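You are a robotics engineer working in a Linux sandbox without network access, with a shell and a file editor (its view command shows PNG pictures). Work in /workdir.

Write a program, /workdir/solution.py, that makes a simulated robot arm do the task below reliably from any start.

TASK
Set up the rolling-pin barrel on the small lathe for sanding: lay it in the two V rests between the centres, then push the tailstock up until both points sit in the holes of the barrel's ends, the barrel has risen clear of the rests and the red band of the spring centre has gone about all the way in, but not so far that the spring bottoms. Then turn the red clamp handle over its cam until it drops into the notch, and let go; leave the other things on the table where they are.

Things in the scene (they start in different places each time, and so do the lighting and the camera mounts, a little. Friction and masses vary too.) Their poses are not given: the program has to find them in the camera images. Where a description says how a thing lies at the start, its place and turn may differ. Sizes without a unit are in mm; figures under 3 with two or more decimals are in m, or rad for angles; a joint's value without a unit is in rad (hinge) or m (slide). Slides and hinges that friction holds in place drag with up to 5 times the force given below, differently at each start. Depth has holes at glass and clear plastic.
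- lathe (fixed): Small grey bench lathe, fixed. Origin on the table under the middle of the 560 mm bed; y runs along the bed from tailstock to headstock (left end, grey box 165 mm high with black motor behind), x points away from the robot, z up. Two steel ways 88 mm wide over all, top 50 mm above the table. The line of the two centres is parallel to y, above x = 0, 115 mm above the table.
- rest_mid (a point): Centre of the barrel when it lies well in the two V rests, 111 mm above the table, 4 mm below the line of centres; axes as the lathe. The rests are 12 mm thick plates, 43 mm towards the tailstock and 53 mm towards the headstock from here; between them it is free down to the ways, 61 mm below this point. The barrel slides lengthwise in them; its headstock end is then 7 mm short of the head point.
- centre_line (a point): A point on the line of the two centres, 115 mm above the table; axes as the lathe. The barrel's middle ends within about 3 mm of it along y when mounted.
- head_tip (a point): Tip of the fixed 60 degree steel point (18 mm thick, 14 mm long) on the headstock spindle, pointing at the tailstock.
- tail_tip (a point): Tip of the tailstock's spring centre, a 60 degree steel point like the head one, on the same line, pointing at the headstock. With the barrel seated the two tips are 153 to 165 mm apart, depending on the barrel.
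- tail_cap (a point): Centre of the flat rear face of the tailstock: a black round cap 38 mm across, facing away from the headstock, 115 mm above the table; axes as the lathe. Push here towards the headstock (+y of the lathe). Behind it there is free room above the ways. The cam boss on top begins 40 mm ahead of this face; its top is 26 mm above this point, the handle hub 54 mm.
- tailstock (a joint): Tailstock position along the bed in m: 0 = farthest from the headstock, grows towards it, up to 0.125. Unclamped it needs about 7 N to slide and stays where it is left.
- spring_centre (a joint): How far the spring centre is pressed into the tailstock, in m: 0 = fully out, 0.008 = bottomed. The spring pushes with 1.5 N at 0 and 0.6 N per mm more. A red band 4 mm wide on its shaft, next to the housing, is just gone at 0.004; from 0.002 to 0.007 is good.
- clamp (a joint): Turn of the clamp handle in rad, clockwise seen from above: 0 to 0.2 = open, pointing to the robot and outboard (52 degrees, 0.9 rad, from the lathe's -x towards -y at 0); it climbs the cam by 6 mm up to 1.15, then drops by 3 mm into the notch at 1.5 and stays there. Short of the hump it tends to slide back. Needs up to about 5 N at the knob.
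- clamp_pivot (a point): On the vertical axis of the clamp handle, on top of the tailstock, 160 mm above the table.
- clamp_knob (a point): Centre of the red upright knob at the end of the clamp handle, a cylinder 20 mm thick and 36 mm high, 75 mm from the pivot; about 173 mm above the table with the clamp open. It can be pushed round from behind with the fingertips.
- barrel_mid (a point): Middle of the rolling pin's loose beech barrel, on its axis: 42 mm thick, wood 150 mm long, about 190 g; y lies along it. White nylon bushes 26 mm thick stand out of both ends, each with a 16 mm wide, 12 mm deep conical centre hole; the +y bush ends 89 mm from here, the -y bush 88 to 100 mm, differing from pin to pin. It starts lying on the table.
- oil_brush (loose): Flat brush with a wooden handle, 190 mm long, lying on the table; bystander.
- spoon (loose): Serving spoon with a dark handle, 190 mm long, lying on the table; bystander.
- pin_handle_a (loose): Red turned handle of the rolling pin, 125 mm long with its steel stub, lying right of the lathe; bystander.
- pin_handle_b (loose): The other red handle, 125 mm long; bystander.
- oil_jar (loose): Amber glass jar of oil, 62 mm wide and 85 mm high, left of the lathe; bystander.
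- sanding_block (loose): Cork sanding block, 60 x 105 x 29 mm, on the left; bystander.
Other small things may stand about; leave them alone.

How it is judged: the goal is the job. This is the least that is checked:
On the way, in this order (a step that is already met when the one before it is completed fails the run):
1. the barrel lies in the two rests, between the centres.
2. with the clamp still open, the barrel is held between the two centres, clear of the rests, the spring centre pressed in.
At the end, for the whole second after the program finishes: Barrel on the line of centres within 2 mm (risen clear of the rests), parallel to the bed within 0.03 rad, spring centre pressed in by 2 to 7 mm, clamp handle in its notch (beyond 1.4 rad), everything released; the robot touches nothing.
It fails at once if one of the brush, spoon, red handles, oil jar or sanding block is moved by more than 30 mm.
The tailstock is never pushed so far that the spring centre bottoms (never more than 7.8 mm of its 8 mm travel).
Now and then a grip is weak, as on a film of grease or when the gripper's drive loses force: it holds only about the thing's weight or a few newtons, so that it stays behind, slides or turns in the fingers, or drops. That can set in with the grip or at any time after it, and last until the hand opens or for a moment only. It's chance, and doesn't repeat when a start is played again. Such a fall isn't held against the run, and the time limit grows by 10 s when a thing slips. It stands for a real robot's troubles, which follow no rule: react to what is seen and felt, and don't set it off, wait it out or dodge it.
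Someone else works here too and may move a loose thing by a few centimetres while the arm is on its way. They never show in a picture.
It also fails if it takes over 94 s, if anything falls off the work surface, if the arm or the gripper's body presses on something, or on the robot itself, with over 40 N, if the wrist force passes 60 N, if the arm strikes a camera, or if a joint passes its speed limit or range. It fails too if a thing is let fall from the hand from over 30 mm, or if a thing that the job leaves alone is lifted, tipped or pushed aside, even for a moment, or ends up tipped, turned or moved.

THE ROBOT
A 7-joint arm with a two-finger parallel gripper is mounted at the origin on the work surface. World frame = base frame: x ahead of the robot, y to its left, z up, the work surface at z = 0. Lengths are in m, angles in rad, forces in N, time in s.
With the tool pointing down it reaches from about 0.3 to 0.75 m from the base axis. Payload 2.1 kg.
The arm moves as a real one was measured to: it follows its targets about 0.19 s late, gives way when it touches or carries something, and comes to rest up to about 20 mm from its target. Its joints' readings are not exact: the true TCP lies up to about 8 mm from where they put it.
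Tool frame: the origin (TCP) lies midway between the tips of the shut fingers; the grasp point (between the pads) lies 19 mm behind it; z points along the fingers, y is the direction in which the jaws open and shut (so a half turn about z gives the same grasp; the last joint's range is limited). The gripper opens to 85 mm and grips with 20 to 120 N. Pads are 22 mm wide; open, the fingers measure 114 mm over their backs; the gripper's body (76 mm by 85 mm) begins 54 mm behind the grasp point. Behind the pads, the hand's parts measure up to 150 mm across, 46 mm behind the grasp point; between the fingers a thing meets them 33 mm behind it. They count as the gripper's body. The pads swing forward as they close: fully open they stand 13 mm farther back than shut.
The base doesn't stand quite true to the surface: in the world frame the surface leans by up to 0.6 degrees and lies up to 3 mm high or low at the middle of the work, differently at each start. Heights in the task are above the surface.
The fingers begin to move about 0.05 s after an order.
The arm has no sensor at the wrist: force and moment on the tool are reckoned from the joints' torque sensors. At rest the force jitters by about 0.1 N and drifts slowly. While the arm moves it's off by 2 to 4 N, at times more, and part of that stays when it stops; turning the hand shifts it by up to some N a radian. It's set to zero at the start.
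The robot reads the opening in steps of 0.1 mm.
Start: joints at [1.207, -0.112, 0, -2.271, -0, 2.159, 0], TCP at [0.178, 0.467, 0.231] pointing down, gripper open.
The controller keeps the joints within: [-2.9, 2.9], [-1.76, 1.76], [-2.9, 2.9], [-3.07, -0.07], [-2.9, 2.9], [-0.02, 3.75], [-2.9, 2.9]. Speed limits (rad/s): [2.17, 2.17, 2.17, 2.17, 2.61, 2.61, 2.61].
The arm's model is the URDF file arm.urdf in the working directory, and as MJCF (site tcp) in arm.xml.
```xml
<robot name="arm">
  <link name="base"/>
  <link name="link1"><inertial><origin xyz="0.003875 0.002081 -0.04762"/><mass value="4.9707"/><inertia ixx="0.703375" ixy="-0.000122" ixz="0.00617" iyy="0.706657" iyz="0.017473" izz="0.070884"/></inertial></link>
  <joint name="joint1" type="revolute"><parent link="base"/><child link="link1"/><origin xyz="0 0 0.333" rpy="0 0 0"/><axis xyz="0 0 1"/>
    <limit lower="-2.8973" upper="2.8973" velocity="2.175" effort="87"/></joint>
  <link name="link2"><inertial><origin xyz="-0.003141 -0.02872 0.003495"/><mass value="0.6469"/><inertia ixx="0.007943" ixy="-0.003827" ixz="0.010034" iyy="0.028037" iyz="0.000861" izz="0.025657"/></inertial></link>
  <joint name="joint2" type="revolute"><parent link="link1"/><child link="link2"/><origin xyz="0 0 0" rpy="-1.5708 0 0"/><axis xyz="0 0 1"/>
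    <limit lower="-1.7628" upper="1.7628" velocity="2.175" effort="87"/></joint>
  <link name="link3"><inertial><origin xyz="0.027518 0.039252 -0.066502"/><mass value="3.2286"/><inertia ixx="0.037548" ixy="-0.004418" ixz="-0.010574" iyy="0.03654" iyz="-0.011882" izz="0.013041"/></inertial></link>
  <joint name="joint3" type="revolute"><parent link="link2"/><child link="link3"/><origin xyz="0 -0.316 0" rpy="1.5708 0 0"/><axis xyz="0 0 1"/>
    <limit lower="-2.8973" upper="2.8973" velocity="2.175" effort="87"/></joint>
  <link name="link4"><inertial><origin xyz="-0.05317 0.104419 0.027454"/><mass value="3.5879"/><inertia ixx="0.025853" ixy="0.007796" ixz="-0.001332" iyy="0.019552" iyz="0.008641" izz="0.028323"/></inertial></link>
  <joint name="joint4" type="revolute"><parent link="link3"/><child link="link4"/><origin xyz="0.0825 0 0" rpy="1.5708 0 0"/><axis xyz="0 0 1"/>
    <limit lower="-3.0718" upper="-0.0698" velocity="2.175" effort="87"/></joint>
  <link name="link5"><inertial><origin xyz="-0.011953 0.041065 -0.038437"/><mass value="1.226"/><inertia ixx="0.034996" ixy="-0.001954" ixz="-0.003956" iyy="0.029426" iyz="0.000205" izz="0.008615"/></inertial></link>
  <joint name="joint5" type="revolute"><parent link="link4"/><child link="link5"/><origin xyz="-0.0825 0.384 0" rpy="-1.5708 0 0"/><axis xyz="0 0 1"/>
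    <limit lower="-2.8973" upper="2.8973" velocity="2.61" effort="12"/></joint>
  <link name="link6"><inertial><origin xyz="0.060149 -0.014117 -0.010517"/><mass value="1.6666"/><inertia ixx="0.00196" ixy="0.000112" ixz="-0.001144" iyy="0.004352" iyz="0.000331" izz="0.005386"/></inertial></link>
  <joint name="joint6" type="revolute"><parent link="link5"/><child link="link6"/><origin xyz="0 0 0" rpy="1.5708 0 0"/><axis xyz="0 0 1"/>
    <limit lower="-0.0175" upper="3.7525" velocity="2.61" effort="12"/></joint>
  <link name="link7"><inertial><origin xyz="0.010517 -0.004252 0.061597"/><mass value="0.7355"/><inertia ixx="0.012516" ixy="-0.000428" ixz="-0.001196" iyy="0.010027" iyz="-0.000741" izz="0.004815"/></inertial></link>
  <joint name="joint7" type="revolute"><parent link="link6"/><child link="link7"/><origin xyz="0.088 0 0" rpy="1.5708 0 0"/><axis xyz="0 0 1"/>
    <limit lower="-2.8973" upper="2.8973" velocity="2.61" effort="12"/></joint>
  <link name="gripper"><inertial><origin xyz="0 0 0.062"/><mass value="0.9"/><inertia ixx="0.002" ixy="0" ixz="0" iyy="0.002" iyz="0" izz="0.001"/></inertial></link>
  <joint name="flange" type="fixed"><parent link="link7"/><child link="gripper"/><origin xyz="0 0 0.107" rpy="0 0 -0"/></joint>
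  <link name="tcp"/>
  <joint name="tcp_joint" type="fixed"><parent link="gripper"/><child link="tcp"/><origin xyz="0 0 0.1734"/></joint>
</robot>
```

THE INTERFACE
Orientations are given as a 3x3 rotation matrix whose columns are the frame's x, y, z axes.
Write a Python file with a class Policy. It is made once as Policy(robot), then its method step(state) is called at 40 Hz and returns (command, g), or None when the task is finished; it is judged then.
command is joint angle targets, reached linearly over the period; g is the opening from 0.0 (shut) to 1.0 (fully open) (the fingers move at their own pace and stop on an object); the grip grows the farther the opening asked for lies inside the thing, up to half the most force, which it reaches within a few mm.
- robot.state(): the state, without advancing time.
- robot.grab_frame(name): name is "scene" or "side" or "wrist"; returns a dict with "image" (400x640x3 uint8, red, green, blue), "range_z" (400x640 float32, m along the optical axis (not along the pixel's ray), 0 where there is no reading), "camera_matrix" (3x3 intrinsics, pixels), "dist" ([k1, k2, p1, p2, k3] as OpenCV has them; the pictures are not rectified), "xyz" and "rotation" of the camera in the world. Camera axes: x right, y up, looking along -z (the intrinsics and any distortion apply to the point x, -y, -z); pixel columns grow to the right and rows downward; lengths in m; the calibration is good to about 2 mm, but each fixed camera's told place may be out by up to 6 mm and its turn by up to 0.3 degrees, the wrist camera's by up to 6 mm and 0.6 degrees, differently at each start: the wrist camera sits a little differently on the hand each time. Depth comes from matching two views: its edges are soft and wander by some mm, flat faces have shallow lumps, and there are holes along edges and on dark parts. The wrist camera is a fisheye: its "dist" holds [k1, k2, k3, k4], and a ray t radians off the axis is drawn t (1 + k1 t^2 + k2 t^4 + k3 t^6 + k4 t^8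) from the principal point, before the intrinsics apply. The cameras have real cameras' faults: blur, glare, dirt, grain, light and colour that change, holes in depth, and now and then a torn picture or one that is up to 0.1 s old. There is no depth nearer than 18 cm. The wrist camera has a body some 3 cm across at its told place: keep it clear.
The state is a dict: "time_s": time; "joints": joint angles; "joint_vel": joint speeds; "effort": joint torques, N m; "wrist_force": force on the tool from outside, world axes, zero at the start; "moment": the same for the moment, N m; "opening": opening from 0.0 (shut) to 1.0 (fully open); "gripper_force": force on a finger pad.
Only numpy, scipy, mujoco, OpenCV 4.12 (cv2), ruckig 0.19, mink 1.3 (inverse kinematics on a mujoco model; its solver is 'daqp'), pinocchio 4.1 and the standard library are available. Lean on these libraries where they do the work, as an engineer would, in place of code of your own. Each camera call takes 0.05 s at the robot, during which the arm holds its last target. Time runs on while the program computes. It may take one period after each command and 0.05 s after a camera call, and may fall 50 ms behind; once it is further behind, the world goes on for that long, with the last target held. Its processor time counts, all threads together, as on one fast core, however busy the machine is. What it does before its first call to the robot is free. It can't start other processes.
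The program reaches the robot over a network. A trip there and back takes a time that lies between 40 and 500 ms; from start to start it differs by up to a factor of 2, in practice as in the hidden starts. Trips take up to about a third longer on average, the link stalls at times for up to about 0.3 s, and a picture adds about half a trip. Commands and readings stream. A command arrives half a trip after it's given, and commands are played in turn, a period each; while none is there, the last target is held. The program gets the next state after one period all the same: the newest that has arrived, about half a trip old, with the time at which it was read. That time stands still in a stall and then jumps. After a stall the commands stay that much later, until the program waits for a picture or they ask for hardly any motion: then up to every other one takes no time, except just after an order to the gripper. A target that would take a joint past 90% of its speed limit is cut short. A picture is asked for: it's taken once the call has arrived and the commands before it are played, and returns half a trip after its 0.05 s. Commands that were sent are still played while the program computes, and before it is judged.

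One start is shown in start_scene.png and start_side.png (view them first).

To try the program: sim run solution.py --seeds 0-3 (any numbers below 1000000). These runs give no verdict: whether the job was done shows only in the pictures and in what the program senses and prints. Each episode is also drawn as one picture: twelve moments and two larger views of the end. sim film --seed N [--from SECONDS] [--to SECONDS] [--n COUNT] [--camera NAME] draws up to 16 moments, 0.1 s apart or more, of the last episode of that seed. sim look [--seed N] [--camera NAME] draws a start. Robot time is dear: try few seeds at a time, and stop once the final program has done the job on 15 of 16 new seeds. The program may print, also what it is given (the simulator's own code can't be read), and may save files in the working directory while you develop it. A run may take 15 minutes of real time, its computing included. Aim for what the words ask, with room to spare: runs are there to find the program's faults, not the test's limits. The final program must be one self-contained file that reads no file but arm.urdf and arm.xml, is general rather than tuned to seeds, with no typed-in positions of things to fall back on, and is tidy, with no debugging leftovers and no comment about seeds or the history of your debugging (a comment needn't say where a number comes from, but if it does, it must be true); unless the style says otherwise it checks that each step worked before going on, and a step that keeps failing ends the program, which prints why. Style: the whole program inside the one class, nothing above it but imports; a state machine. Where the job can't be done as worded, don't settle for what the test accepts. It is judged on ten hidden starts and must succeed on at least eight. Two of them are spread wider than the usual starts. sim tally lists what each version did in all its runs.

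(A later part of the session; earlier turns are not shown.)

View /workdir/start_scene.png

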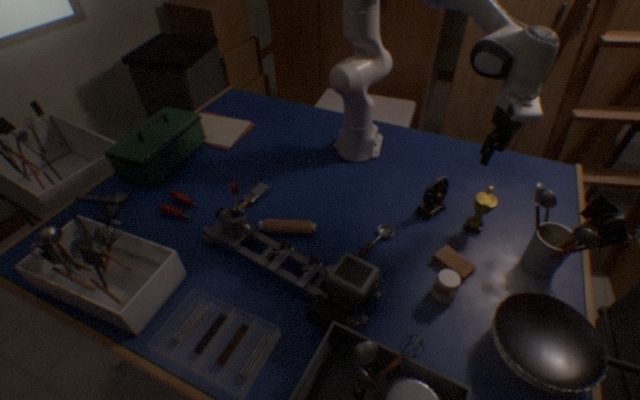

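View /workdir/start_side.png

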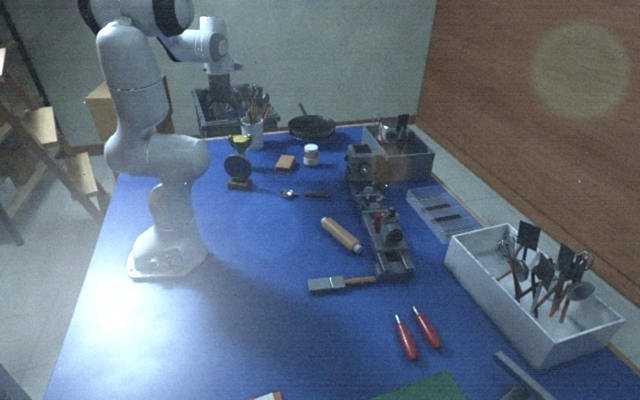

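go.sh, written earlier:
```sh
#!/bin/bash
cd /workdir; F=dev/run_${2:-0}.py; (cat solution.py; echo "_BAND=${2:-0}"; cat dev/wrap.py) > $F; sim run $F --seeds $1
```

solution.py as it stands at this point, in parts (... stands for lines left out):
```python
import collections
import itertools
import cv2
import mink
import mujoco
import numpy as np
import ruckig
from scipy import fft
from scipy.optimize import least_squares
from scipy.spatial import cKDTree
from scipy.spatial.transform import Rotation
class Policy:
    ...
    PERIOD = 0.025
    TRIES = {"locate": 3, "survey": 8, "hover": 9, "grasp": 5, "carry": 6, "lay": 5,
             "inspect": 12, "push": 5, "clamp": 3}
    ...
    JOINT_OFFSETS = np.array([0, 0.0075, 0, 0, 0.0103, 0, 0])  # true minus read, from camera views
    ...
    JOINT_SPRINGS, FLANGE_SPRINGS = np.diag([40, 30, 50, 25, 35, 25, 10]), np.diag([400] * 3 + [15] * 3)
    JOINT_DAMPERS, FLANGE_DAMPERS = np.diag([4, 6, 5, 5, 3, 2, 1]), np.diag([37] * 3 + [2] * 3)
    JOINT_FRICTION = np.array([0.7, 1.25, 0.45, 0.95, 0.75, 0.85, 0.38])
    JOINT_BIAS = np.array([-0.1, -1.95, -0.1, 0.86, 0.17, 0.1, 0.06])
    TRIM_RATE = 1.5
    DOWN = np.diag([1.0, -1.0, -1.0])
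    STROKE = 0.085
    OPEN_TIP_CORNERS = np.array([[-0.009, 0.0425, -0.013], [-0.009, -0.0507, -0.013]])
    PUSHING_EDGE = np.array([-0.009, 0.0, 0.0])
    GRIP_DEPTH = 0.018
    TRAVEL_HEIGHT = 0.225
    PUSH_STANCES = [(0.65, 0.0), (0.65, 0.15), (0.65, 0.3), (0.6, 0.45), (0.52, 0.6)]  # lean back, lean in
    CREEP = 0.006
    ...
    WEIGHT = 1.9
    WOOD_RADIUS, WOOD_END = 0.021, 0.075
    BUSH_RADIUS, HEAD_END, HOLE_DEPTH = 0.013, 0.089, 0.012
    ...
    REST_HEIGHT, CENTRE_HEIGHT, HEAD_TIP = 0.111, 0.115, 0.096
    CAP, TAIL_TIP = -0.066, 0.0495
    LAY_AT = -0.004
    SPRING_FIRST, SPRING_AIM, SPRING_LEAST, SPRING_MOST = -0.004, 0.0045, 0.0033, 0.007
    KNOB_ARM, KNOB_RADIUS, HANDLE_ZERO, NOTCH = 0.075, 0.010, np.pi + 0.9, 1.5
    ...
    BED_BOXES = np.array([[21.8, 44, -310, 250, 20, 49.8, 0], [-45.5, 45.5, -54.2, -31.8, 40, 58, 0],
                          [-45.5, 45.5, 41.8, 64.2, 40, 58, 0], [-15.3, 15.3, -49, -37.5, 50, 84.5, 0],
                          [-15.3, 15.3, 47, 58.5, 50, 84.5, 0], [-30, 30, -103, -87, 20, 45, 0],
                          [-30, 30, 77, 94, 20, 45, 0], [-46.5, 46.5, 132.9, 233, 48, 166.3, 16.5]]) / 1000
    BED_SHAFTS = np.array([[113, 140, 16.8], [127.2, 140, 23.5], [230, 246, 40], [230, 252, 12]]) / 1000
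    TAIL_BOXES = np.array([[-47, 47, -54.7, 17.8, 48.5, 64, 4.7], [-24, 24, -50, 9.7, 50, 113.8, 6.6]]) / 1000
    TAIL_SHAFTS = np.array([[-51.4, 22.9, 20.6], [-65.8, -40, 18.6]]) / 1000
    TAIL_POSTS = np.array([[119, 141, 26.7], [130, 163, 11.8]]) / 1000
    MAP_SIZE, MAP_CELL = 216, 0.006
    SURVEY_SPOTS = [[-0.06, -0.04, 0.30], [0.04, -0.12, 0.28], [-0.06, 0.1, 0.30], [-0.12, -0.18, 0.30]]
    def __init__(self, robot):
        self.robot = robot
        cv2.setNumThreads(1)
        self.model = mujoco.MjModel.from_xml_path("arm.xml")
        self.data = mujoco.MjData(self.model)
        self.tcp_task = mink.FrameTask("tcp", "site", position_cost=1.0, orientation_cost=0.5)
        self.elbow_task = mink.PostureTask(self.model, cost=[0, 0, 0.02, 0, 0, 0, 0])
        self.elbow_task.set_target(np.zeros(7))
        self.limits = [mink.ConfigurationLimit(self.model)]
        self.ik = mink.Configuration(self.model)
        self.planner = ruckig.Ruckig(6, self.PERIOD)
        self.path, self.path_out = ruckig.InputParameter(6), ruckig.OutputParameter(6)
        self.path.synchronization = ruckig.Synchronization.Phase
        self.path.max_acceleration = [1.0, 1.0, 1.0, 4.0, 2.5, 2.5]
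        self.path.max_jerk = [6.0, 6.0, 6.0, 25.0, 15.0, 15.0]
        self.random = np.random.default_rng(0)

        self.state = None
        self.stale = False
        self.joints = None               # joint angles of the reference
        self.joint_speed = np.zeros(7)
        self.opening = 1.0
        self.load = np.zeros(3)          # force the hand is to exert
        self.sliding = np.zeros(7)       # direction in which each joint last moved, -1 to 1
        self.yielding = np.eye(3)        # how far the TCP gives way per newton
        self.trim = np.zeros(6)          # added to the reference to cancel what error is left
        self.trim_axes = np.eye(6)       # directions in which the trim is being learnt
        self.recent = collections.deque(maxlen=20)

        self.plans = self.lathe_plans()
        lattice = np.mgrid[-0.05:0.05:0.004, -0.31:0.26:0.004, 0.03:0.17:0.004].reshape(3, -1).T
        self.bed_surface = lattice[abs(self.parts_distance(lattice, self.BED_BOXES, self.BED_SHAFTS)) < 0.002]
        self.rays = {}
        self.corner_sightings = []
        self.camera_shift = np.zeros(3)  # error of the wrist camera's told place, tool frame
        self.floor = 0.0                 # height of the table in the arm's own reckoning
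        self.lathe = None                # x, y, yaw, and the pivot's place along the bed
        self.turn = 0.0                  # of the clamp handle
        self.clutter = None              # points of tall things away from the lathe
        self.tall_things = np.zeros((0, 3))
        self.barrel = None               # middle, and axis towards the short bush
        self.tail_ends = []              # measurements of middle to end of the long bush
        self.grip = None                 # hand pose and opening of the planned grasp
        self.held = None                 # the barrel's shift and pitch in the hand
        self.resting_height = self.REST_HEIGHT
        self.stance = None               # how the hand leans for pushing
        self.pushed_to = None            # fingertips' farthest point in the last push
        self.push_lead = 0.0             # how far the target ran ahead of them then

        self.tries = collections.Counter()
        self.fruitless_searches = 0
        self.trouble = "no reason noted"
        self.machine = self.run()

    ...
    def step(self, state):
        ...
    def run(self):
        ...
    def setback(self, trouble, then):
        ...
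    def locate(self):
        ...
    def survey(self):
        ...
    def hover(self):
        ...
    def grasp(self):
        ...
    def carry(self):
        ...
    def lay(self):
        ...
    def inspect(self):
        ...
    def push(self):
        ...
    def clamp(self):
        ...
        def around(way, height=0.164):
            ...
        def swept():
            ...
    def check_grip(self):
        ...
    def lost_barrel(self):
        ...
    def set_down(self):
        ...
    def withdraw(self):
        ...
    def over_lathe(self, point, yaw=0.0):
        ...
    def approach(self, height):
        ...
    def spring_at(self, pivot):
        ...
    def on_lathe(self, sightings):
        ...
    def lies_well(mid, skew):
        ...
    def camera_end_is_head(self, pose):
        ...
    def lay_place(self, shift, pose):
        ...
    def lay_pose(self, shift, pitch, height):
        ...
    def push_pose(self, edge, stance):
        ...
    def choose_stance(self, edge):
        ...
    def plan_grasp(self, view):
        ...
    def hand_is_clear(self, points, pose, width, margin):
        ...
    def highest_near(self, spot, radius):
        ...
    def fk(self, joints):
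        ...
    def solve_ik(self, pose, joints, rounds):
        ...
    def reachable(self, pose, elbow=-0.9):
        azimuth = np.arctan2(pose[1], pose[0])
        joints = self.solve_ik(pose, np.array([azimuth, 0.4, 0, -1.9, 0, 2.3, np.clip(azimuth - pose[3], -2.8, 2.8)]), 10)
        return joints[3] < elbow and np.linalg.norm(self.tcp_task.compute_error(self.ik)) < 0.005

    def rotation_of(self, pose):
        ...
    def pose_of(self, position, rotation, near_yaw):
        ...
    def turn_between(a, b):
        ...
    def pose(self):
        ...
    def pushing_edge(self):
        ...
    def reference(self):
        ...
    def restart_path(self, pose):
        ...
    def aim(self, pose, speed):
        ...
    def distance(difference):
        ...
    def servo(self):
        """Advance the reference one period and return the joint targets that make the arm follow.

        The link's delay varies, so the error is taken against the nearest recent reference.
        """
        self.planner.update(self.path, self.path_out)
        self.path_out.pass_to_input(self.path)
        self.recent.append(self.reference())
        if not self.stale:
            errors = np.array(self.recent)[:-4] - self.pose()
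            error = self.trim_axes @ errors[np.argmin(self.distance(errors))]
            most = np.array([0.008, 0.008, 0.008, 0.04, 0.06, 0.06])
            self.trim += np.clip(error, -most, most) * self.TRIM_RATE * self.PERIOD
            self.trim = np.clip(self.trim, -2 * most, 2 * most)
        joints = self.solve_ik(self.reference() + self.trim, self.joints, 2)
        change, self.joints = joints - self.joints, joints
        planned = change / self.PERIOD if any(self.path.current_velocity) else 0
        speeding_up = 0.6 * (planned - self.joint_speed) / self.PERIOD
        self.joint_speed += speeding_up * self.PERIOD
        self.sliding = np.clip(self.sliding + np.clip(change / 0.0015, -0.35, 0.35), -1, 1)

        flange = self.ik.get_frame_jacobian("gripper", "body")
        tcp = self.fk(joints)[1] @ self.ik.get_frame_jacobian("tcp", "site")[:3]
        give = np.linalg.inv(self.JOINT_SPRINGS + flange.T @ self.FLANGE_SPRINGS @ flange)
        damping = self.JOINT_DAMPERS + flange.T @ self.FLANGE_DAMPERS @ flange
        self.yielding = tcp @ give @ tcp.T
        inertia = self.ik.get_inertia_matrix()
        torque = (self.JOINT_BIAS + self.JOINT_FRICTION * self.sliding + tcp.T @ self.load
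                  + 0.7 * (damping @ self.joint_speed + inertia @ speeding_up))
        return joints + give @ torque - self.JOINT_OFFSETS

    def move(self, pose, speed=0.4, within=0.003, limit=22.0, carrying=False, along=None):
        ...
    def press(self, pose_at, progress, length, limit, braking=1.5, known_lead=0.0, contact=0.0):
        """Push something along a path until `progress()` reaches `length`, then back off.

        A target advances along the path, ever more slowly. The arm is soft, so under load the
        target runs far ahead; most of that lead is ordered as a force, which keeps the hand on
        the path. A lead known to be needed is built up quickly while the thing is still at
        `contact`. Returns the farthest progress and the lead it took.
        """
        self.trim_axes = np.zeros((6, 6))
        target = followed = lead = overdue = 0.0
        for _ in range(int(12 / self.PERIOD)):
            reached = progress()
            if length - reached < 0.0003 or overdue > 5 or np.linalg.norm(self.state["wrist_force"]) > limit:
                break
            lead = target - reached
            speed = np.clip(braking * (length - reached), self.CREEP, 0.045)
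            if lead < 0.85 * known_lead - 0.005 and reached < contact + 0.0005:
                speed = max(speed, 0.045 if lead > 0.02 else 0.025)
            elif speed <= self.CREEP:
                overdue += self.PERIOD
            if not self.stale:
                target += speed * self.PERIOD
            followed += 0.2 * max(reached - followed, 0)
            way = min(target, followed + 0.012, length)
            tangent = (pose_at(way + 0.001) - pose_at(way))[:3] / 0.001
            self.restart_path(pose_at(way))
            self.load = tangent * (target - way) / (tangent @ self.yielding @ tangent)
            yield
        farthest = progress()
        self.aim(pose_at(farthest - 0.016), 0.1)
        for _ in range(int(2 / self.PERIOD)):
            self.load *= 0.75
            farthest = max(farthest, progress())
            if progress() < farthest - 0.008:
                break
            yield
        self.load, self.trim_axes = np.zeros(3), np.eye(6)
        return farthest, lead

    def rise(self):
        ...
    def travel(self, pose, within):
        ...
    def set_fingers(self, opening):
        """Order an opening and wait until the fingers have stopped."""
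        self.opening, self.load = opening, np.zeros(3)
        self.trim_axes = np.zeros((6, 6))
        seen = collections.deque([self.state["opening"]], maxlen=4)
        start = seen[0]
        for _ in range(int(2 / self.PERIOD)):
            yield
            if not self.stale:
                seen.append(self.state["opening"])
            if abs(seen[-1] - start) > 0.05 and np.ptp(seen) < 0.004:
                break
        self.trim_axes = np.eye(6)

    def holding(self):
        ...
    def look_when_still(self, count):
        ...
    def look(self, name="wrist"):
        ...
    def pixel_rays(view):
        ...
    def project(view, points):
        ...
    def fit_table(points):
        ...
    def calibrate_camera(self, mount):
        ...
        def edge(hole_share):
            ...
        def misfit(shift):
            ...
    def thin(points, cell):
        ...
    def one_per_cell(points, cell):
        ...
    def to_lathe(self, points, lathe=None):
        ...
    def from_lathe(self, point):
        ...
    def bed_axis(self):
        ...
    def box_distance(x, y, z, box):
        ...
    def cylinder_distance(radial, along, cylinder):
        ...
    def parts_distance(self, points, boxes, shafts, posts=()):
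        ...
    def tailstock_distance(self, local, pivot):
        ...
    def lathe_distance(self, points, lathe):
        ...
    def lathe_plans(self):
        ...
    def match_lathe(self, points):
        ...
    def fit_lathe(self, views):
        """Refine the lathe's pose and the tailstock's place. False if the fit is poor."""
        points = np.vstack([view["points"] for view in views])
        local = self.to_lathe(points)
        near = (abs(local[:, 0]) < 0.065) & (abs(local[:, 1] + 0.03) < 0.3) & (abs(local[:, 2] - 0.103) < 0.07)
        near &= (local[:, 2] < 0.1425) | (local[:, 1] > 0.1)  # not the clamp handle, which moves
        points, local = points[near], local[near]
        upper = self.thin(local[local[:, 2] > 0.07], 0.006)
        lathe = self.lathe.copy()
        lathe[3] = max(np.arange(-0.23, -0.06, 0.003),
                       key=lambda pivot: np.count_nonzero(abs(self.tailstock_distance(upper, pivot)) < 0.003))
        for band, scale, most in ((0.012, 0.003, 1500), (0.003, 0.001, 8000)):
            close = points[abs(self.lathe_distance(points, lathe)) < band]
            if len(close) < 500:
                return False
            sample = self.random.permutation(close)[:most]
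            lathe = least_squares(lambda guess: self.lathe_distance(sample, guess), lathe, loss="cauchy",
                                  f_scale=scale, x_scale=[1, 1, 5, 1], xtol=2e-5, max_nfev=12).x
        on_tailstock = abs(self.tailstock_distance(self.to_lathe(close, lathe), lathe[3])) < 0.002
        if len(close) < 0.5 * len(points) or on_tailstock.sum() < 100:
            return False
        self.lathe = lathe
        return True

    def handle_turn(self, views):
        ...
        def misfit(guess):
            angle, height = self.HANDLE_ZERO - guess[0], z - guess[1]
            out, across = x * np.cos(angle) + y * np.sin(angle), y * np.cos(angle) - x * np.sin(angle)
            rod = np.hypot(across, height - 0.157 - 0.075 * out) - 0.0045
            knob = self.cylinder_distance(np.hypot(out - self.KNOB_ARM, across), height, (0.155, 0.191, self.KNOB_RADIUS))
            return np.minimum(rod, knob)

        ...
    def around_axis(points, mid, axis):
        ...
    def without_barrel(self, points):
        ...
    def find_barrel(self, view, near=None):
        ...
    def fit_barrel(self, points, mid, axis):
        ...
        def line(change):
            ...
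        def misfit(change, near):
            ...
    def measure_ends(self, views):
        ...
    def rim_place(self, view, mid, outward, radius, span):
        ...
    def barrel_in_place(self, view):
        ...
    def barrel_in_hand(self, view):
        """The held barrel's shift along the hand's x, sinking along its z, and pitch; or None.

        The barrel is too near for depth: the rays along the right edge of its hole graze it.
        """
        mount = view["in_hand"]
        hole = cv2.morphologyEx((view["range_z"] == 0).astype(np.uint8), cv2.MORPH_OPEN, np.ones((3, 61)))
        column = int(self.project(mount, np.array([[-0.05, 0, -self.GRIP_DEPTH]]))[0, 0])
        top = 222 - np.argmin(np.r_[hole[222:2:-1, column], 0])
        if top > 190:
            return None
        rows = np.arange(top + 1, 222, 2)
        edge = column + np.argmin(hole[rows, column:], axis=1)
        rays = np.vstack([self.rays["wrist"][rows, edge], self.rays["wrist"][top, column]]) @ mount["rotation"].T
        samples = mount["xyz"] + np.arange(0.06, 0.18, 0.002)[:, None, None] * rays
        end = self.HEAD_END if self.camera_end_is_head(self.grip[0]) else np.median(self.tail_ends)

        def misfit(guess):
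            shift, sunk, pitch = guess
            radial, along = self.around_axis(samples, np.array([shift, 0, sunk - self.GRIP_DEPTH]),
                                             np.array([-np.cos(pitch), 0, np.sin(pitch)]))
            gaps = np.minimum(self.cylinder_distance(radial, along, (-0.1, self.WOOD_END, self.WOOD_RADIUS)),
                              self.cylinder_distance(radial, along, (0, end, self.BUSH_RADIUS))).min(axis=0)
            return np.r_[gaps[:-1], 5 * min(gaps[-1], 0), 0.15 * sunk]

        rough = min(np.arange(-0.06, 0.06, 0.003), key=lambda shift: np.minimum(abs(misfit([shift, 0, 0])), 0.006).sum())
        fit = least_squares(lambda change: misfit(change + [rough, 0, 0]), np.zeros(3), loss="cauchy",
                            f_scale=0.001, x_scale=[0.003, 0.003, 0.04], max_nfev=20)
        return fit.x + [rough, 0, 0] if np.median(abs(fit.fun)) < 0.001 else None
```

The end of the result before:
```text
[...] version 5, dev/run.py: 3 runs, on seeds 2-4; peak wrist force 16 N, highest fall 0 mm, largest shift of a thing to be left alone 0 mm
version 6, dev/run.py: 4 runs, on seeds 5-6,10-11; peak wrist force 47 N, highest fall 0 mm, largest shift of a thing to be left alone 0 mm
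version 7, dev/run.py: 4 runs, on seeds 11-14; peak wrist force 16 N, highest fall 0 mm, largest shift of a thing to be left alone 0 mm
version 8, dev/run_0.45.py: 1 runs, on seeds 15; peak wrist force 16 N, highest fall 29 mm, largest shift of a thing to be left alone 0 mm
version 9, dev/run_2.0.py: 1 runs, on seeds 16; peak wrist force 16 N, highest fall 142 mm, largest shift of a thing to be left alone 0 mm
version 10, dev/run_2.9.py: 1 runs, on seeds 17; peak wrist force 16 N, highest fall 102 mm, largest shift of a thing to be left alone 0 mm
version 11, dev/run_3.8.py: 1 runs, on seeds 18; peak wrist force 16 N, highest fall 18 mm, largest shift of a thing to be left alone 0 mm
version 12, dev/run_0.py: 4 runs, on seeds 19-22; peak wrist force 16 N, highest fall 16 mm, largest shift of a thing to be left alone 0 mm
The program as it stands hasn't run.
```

```bash
cd /workdir && python - <<'E'
s=open('solution.py').read()
def rep(a,b,n=1):
    global s
    assert s.count(a)==n,(a,s.count(a))
    s=s.replace(a,b)
rep("""        joints = self.solve_ik(pose, np.array([azimuth, 0.4, 0, -1.9, 0, 2.3, np.clip(azimuth - pose[3], -2.8, 2.8)]), 10)
""","""        guess = np.array([azimuth, 0.4, 0, -1.9, 0, 2.3, np.clip(azimuth - pose[3], -2.8, 2.8)])
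        joints = self.solve_ik(pose, guess, 10)
""")
rep("""            knob = self.cylinder_distance(np.hypot(out - self.KNOB_ARM, across), height, (0.155, 0.191, self.KNOB_RADIUS))
""","""            off_knob = np.hypot(out - self.KNOB_ARM, across)
            knob = self.cylinder_distance(off_knob, height, (0.155, 0.191, self.KNOB_RADIUS))
""")
rep("""        rough = min(np.arange(-0.06, 0.06, 0.003), key=lambda shift: np.minimum(abs(misfit([shift, 0, 0])), 0.006).sum())
""","""        rough = min(np.arange(-0.06, 0.06, 0.003),
                    key=lambda shift: np.minimum(abs(misfit([shift, 0, 0])), 0.006).sum())
""")
rep("# the barrel's shift and pitch in the hand","# the barrel's shift, sinking and pitch in the hand")
rep("        self.trim_axes = np.eye(6)       # directions in which the trim is being learnt\n","        self.trimming = True             # whether the trim is being learnt\n")
rep("""        if not self.stale:
            errors = np.array(self.recent)[:-4] - self.pose()
            error = self.trim_axes @ errors[np.argmin(self.distance(errors))]""","""        if self.trimming and not self.stale:
            errors = np.array(self.recent)[:-4] - self.pose()
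            error = errors[np.argmin(self.distance(errors))]""")
rep("self.trim_axes = np.zeros((6, 6))","self.trimming = False",3)
rep("self.load, self.trim_axes = np.zeros(3), np.eye(6)","self.load, self.trimming = np.zeros(3), True")
rep("self.trim_axes = np.eye(6)","self.trimming = True",2)
rep("len(close) < 0.5 * len(points)","len(close) < 0.4 * len(points)")
open('solution.py','w').write(s)
E
grep -n trim_axes solution.py; awk 'length>120' solution.py; cat dev/go.sh; sim run solution.py --seeds 100-103
```

```text
#!/bin/bash
cd /workdir; F=dev/run_${2:-0}.py; (cat solution.py; echo "_BAND=${2:-0}"; cat dev/wrap.py) > $F; sim run $F --seeds $1
seed 100: ran (50.63 s, 0.73 s of it while the program computed)
  peaks (forces smoothed over 0.04 s; joint_speed as a share of its limit): {'wrist_N': 15.82, 'joint_speed': 0.61}
  printed:
    17.5 s: barrel at [  0.2  -3.7 110.7] mm, skew 0.001, spring -71.0 mm, clamp 0.10
    28.7 s: barrel at [  0.3  17.  113.4] mm, skew 0.009, spring -3.9 mm, clamp 0.10
    39.7 s: barrel at [  0.3  18.3 114.7] mm, skew 0.001, spring 4.5 mm, clamp 0.10
    48.6 s: barrel at [  0.3  17.9 114.7] mm, skew 0.003, spring 4.4 mm, clamp 1.50
    The barrel is mounted and the tailstock clamped.
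seed 101: ran (48.75 s, 0.82 s of it while the program computed)
  peaks (forces smoothed over 0.04 s; joint_speed as a share of its limit): {'wrist_N': 15.88, 'joint_speed': 0.63}
  printed:
    17.7 s: barrel at [  0.2  -5.2 110.7] mm, skew 0.002, spring -70.0 mm, clamp 0.08
    28.6 s: barrel at [  0.4  18.2 113.4] mm, skew 0.015, spring -4.2 mm, clamp 0.07
    39.0 s: barrel at [  0.3  18.5 114.8] mm, skew 0.001, spring 4.5 mm, clamp 0.07
    46.9 s: barrel at [  0.4  18.4 114.7] mm, skew 0.002, spring 4.5 mm, clamp 1.50
    The barrel is mounted and the tailstock clamped.
seed 102: ran (52.24 s, 0.9 s of it while the program computed)
  peaks (forces smoothed over 0.04 s; joint_speed as a share of its limit): {'wrist_N': 14.19, 'joint_speed': 0.61}; upsets: ['barrel was moved 26 mm at 4.0 s']
  printed:
    5.2 s: the barrel has moved
    20.0 s: barrel at [ 1.000e-01 -6.800e+00  1.105e+02] mm, skew 0.001, spring -87.6 mm, clamp 0.05
    31.2 s: barrel at [  0.3  18.  113.2] mm, skew 0.011, spring -4.2 mm, clamp 0.06
    41.9 s: barrel at [1.000e-01 1.870e+01 1.145e+02] mm, skew 0.003, spring 3.9 mm, clamp 0.06
    50.2 s: barrel at [  0.   18.6 114.5] mm, skew 0.003, spring 4.1 mm, clamp 1.51
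    The barrel is mounted and the tailstock clamped.
seed 103: ran (50.53 s, 0.82 s of it while the program computed)
  peaks (forces smoothed over 0.04 s; joint_speed as a share of its limit): {'wrist_N': 15.7, 'joint_speed': 0.62}; upsets: ['barrel was moved 18 mm at 3.9 s']
  printed:
    17.9 s: barrel at [  0.2  -4.3 110.7] mm, skew 0.001, spring -78.6 mm, clamp 0.05
    29.2 s: barrel at [  0.2  13.3 113.3] mm, skew 0.018, spring -4.4 mm, clamp 0.05
    39.8 s: barrel at [  0.2  17.6 114.7] mm, skew 0.001, spring 4.2 mm, clamp 0.04
    48.6 s: barrel at [  0.3  17.8 114.7] mm, skew 0.001, spring 3.9 mm, clamp 1.51
    The barrel is mounted and the tailstock clamped.
seed 100 drawn, picture: /workdir/pics/film_31_100.png
seed 101 drawn, picture: /workdir/pics/film_31_101.png
seed 102 drawn, picture: /workdir/pics/film_31_102.png
seed 103 drawn, picture: /workdir/pics/film_31_103.png
4 run
```

View /workdir/pics/film_31_102.png

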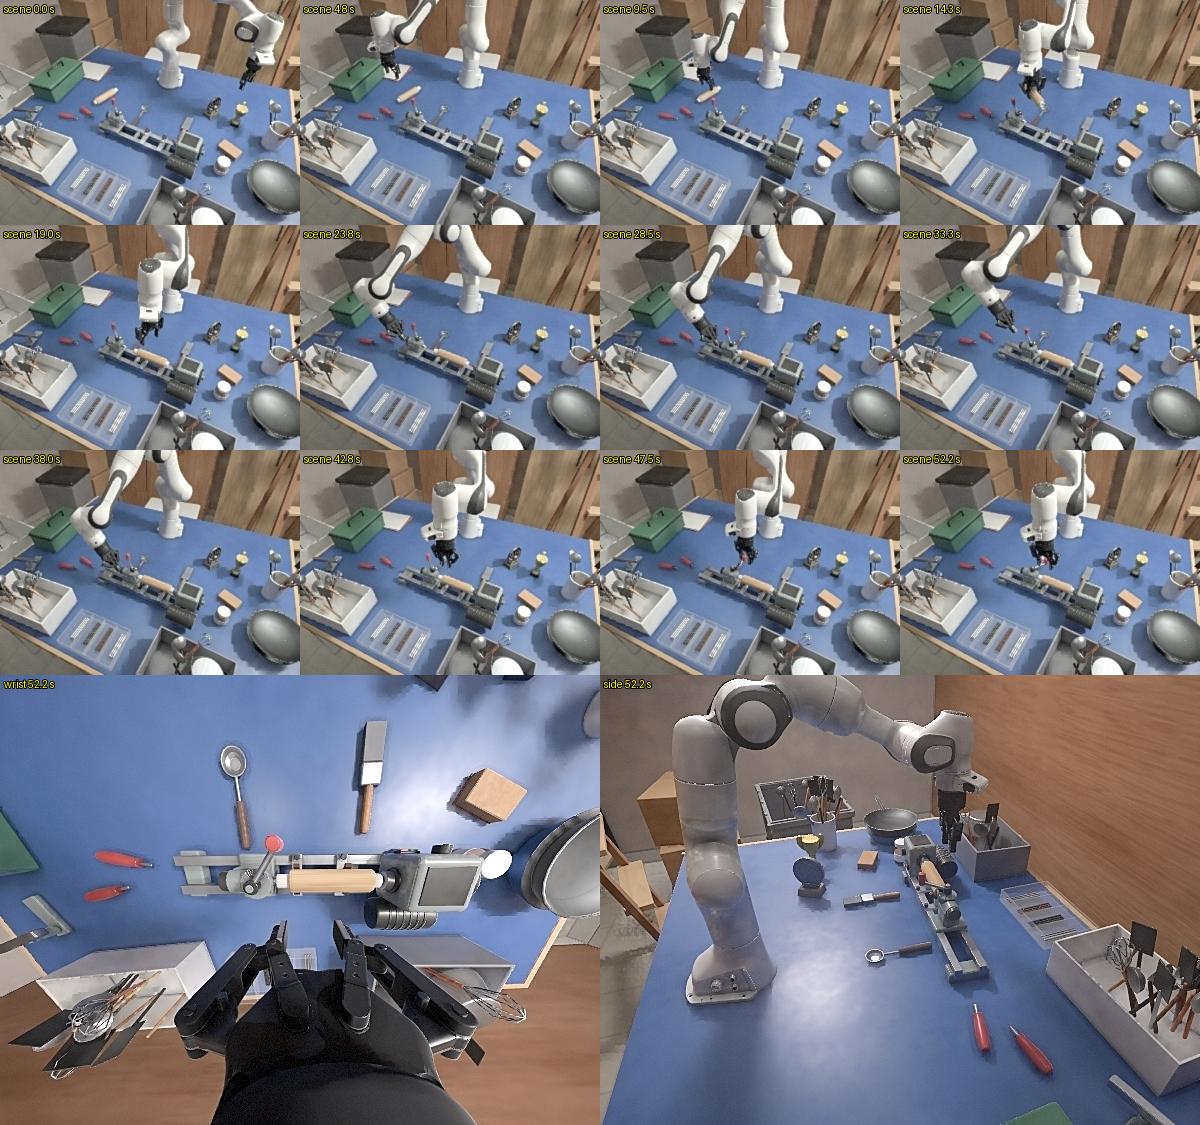

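```bash
cd /workdir && sim run solution.py --seeds 104-107
```

```text
seed 104: ran (49.11 s, 0.88 s of it while the program computed)
  peaks (forces smoothed over 0.04 s; joint_speed as a share of its limit): {'wrist_N': 15.87, 'joint_speed': 0.61}
  printed:
    17.4 s: barrel at [ -0.   -4.5 110.2] mm, skew 0.001, spring -84.8 mm, clamp 0.14
    28.4 s: barrel at [  0.3  18.8 112.7] mm, skew 0.017, spring -4.7 mm, clamp 0.14
    38.9 s: barrel at [1.000e-01 1.880e+01 1.142e+02] mm, skew 0.001, spring 4.3 mm, clamp 0.14
    47.3 s: barrel at [  0.   18.1 114.2] mm, skew 0.001, spring 4.5 mm, clamp 1.50
    The barrel is mounted and the tailstock clamped.
seed 105: ran (52.27 s, 0.91 s of it while the program computed)
  peaks (forces smoothed over 0.04 s; joint_speed as a share of its limit): {'wrist_N': 14.88, 'joint_speed': 0.61}; upsets: ['barrel was moved 29 mm at 4.3 s']
  printed:
    5.2 s: the barrel has moved
    20.9 s: barrel at [  0.2  -2.5 110.9] mm, skew 0.001, spring -76.6 mm, clamp 0.12
    31.2 s: barrel at [  0.5  17.  113.5] mm, skew 0.012, spring -4.3 mm, clamp 0.12
    41.8 s: barrel at [  0.3  18.  114.9] mm, skew 0.003, spring 4.5 mm, clamp 0.13
    50.4 s: barrel at [  0.5  17.7 114.9] mm, skew 0.002, spring 4.4 mm, clamp 1.51
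    The barrel is mounted and the tailstock clamped.
seed 106: ran (50.51 s, 0.88 s of it while the program computed)
  peaks (forces smoothed over 0.04 s; joint_speed as a share of its limit): {'wrist_N': 15.89, 'joint_speed': 0.62}
  printed:
    18.3 s: barrel at [  0.4  -4.3 111.1] mm, skew 0.002, spring -79.3 mm, clamp 0.19
    29.0 s: barrel at [  0.4  15.7 113.4] mm, skew 0.008, spring -5.3 mm, clamp 0.19
    39.7 s: barrel at [  0.3  18.4 115.1] mm, skew 0.002, spring 3.9 mm, clamp 0.19
    48.6 s: barrel at [  0.5  18.5 115.1] mm, skew 0.002, spring 3.9 mm, clamp 1.50
    The barrel is mounted and the tailstock clamped.
seed 107: ran (48.85 s, 0.78 s of it while the program computed)
  peaks (forces smoothed over 0.04 s; joint_speed as a share of its limit): {'wrist_N': 16.35, 'joint_speed': 0.62}
  printed:
    16.2 s: barrel at [  0.3  -4.8 110.4] mm, skew 0.001, spring -91.1 mm, clamp 0.07
    27.6 s: barrel at [1.000e-01 1.740e+01 1.133e+02] mm, skew 0.007, spring -4.0 mm, clamp 0.07
    38.7 s: barrel at [-1.000e-01  1.810e+01  1.143e+02] mm, skew 0.002, spring 4.6 mm, clamp 0.06
    46.9 s: barrel at [  0.   18.5 114.3] mm, skew 0.002, spring 4.4 mm, clamp 1.50
    The barrel is mounted and the tailstock clamped.
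seed 104 drawn, picture: /workdir/pics/film_35_104.png
seed 105 drawn, picture: /workdir/pics/film_35_105.png
seed 106 drawn, picture: /workdir/pics/film_35_106.png
seed 107 drawn, picture: /workdir/pics/film_35_107.png
4 run
```

```bash
cd /workdir && sim run solution.py --seeds 108-111
```

```text
seed 108: ran (52.28 s, 0.92 s of it while the program computed)
  peaks (forces smoothed over 0.04 s; joint_speed as a share of its limit): {'wrist_N': 16.14, 'joint_speed': 0.63}; upsets: ['barrel was moved 27 mm at 3.8 s']
  printed:
    4.5 s: the barrel has moved
    20.1 s: barrel at [  0.2  -5.  110.8] mm, skew 0.000, spring -81.6 mm, clamp 0.07
    31.2 s: barrel at [  0.4  16.1 113.3] mm, skew 0.005, spring -4.9 mm, clamp 0.07
    42.1 s: barrel at [  0.4  18.5 114.8] mm, skew 0.002, spring 4.3 mm, clamp 0.07
    50.4 s: barrel at [  0.4  18.1 114.8] mm, skew 0.003, spring 4.2 mm, clamp 1.51
    The barrel is mounted and the tailstock clamped.
seed 109: ran (50.35 s, 0.84 s of it while the program computed)
  peaks (forces smoothed over 0.04 s; joint_speed as a share of its limit): {'wrist_N': 16.06, 'joint_speed': 0.6}
  printed:
    17.1 s: barrel at [ 1.000e-01 -3.900e+00  1.105e+02] mm, skew 0.004, spring -81.5 mm, clamp 0.05
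    28.1 s: barrel at [1.000e-01 1.870e+01 1.137e+02] mm, skew 0.008, spring -2.7 mm, clamp 0.05
    39.0 s: barrel at [1.000e-01 1.850e+01 1.144e+02] mm, skew 0.002, spring 4.4 mm, clamp 0.05
    48.4 s: barrel at [  0.2  18.2 114.5] mm, skew 0.002, spring 4.7 mm, clamp 1.49
    The barrel is mounted and the tailstock clamped.
seed 110: ran (51.56 s, 0.89 s of it while the program computed)
  peaks (forces smoothed over 0.04 s; joint_speed as a share of its limit): {'wrist_N': 16.26, 'joint_speed': 0.6}
  printed:
    18.9 s: barrel at [  0.5  -6.2 110.8] mm, skew 0.002, spring -70.1 mm, clamp 0.06
    30.2 s: barrel at [  0.2  18.3 113.5] mm, skew 0.013, spring -4.9 mm, clamp 0.06
    41.1 s: barrel at [  0.3  18.  114.8] mm, skew 0.003, spring 4.2 mm, clamp 0.06
    49.7 s: barrel at [  0.5  18.5 114.8] mm, skew 0.002, spring 4.3 mm, clamp 1.51
    The barrel is mounted and the tailstock clamped.
seed 111: ran (49.57 s, 0.9 s of it while the program computed)
  peaks (forces smoothed over 0.04 s; joint_speed as a share of its limit): {'wrist_N': 15.78, 'joint_speed': 0.62}
  printed:
    17.6 s: barrel at [  0.2  -1.4 110.6] mm, skew 0.002, spring -91.4 mm, clamp 0.02
    28.7 s: barrel at [  0.3  13.5 113.4] mm, skew 0.012, spring -3.6 mm, clamp 0.01
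    39.4 s: barrel at [  0.3  16.6 114.6] mm, skew 0.002, spring 4.3 mm, clamp 0.01
    47.6 s: barrel at [1.000e-01 1.770e+01 1.146e+02] mm, skew 0.003, spring 4.2 mm, clamp 1.50
    The barrel is mounted and the tailstock clamped.
seed 108 drawn, picture: /workdir/pics/film_39_108.png
seed 109 drawn, picture: /workdir/pics/film_39_109.png
seed 110 drawn, picture: /workdir/pics/film_39_110.png
seed 111 drawn, picture: /workdir/pics/film_39_111.png
4 run
```

```bash
cd /workdir && sim run solution.py --seeds 112-115; sim tally | tail -3
```

```text
seed 112: ran (51.31 s, 0.98 s of it while the program computed)
  peaks (forces smoothed over 0.04 s; joint_speed as a share of its limit): {'wrist_N': 16.34, 'joint_speed': 0.67}
  printed:
    18.8 s: barrel at [  0.3  -2.  110.9] mm, skew 0.001, spring -77.5 mm, clamp 0.05
    30.4 s: barrel at [  0.3  13.9 113.7] mm, skew 0.013, spring -4.5 mm, clamp 0.05
    41.4 s: barrel at [  0.3  18.  114.9] mm, skew 0.002, spring 4.3 mm, clamp 0.05
    49.5 s: barrel at [  0.4  17.6 114.9] mm, skew 0.002, spring 4.1 mm, clamp 1.51
    The barrel is mounted and the tailstock clamped.
seed 113: ran (49.98 s, 0.96 s of it while the program computed)
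  peaks (forces smoothed over 0.04 s; joint_speed as a share of its limit): {'wrist_N': 11.78, 'joint_speed': 0.64}
  printed:
    18.4 s: barrel at [  0.3  -4.8 111. ] mm, skew 0.003, spring -68.9 mm, clamp 0.07
    29.2 s: barrel at [  0.3  16.5 113.7] mm, skew 0.004, spring -4.1 mm, clamp 0.07
    39.9 s: barrel at [  0.2  17.8 115. ] mm, skew 0.001, spring 4.2 mm, clamp 0.07
    48.1 s: barrel at [  0.3  18.3 114.9] mm, skew 0.001, spring 4.1 mm, clamp 1.51
    The barrel is mounted and the tailstock clamped.
seed 114: ran (50.23 s, 0.98 s of it while the program computed)
  peaks (forces smoothed over 0.04 s; joint_speed as a share of its limit): {'wrist_N': 15.35, 'joint_speed': 0.62}
  printed:
    17.3 s: barrel at [  0.   -5.1 110.4] mm, skew 0.003, spring -94.9 mm, clamp 0.09
    29.3 s: barrel at [1.00e-01 1.81e+01 1.13e+02] mm, skew 0.016, spring -3.1 mm, clamp 0.09
    39.8 s: barrel at [1.000e-01 1.860e+01 1.144e+02] mm, skew 0.001, spring 4.1 mm, clamp 0.09
    48.2 s: barrel at [1.000e-01 1.840e+01 1.143e+02] mm, skew 0.001, spring 4.1 mm, clamp 1.50
    The barrel is mounted and the tailstock clamped.
seed 115: ran (48.27 s, 0.84 s of it while the program computed)
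  peaks (forces smoothed over 0.04 s; joint_speed as a share of its limit): {'wrist_N': 15.6, 'joint_speed': 0.61}
  printed:
    16.8 s: barrel at [  0.2  -2.  110.5] mm, skew 0.001, spring -77.7 mm, clamp 0.07
    27.4 s: barrel at [  0.2  18.  113.2] mm, skew 0.018, spring -3.8 mm, clamp 0.07
    38.1 s: barrel at [  0.2  18.2 114.5] mm, skew 0.002, spring 4.3 mm, clamp 0.06
    46.4 s: barrel at [  0.3  18.2 114.5] mm, skew 0.002, spring 4.5 mm, clamp 1.50
    The barrel is mounted and the tailstock clamped.
seed 112 drawn, picture: /workdir/pics/film_43_112.png
seed 113 drawn, picture: /workdir/pics/film_43_113.png
seed 114 drawn, picture: /workdir/pics/film_43_114.png
seed 115 drawn, picture: /workdir/pics/film_43_115.png
4 run
version 11, dev/run_3.8.py: 1 runs, on seeds 18; peak wrist force 16 N, highest fall 18 mm, largest shift of a thing to be left alone 0 mm
version 12, dev/run_0.py: 4 runs, on seeds 19-22; peak wrist force 16 N, highest fall 16 mm, largest shift of a thing to be left alone 0 mm
version 13, solution.py as it stands: 16 runs, on seeds 100-115; peak wrist force 16 N, highest fall 0 mm, largest shift of a thing to be left alone 0 mm
```

```bash
cd /workdir && python - <<'E'
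import cv2,glob,numpy as np
t=[]
for s in range(100,116):
    im=cv2.imread(sorted(glob.glob(f'pics/film_*_{s}.png'))[-1])
    c=im[815:935,190:430]
    c=cv2.resize(c,None,fx=2,fy=2,interpolation=cv2.INTER_CUBIC)
    cv2.putText(c,str(s),(4,20),0,0.7,(0,255,255),2); t.append(c)
cv2.imwrite('pics/ends.png',np.vstack([np.hstack(t[i:i+4]) for i in range(0,16,4)]))
E
grep -n -i -E "seed|debug|todo" solution.py; head -14 solution.py | tail -3
```

View /workdir/pics/ends.png

```text
from scipy.spatial.transform import Rotation
```

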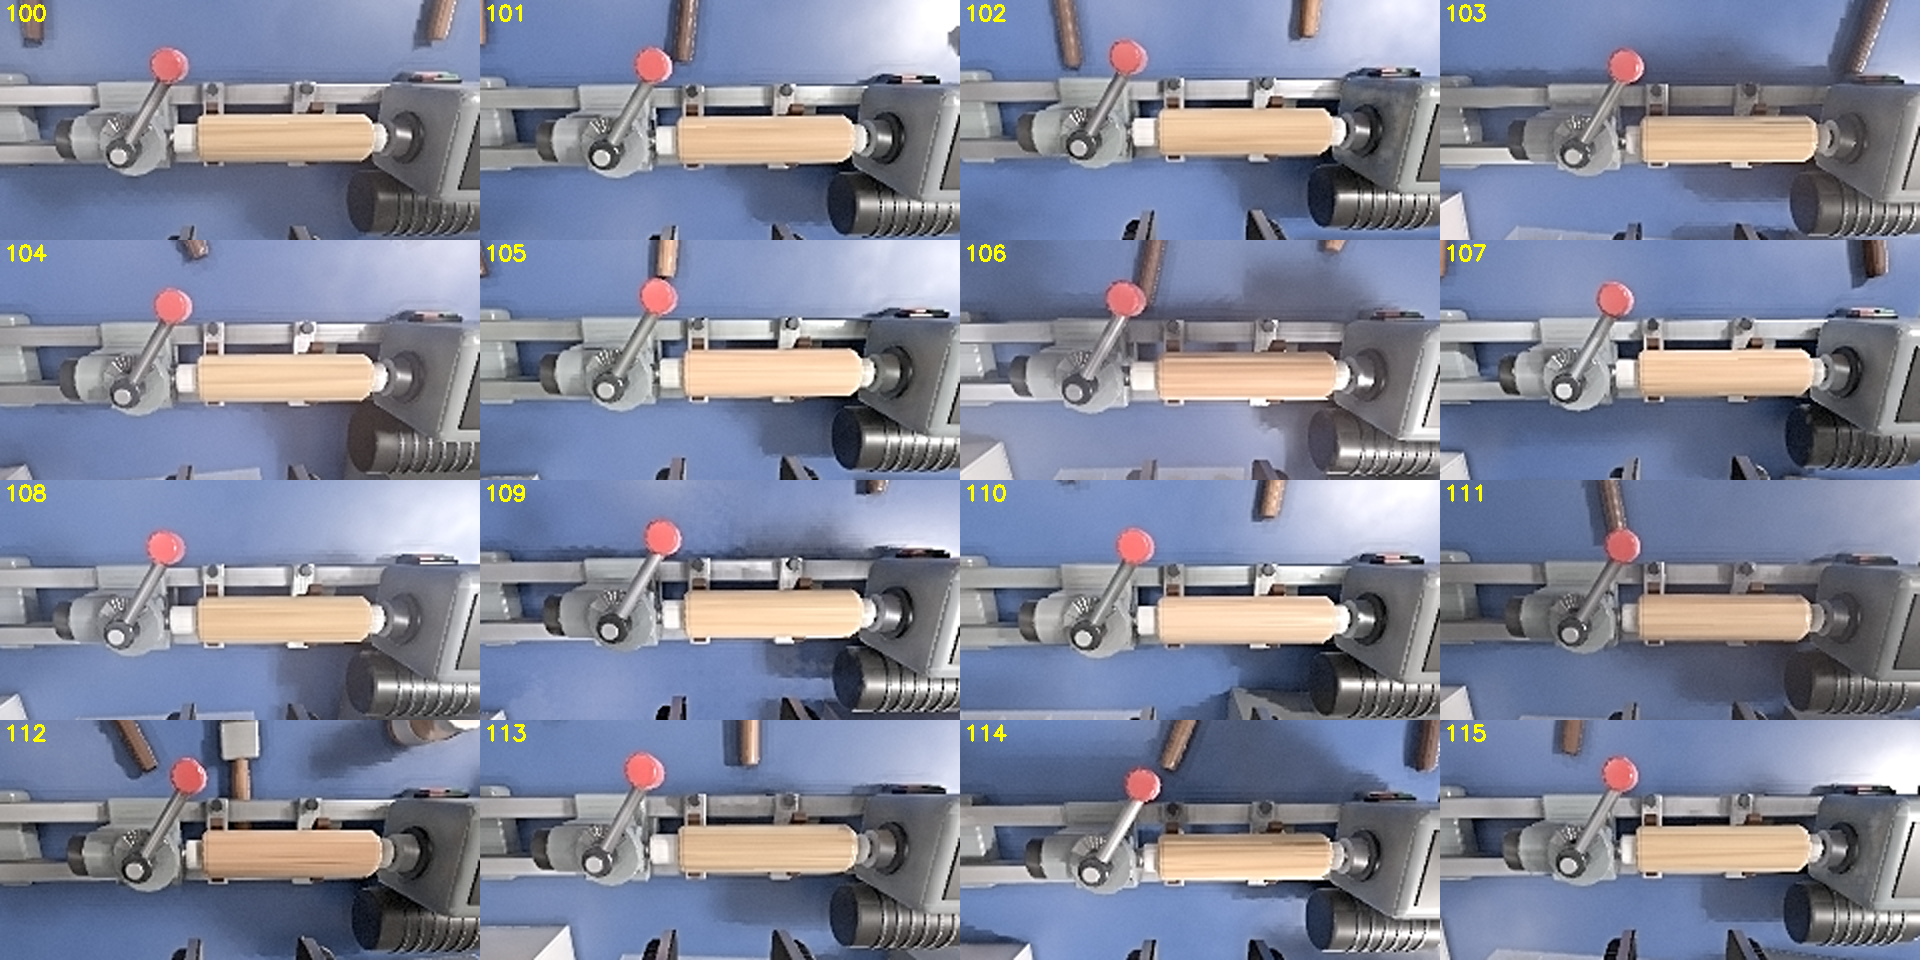

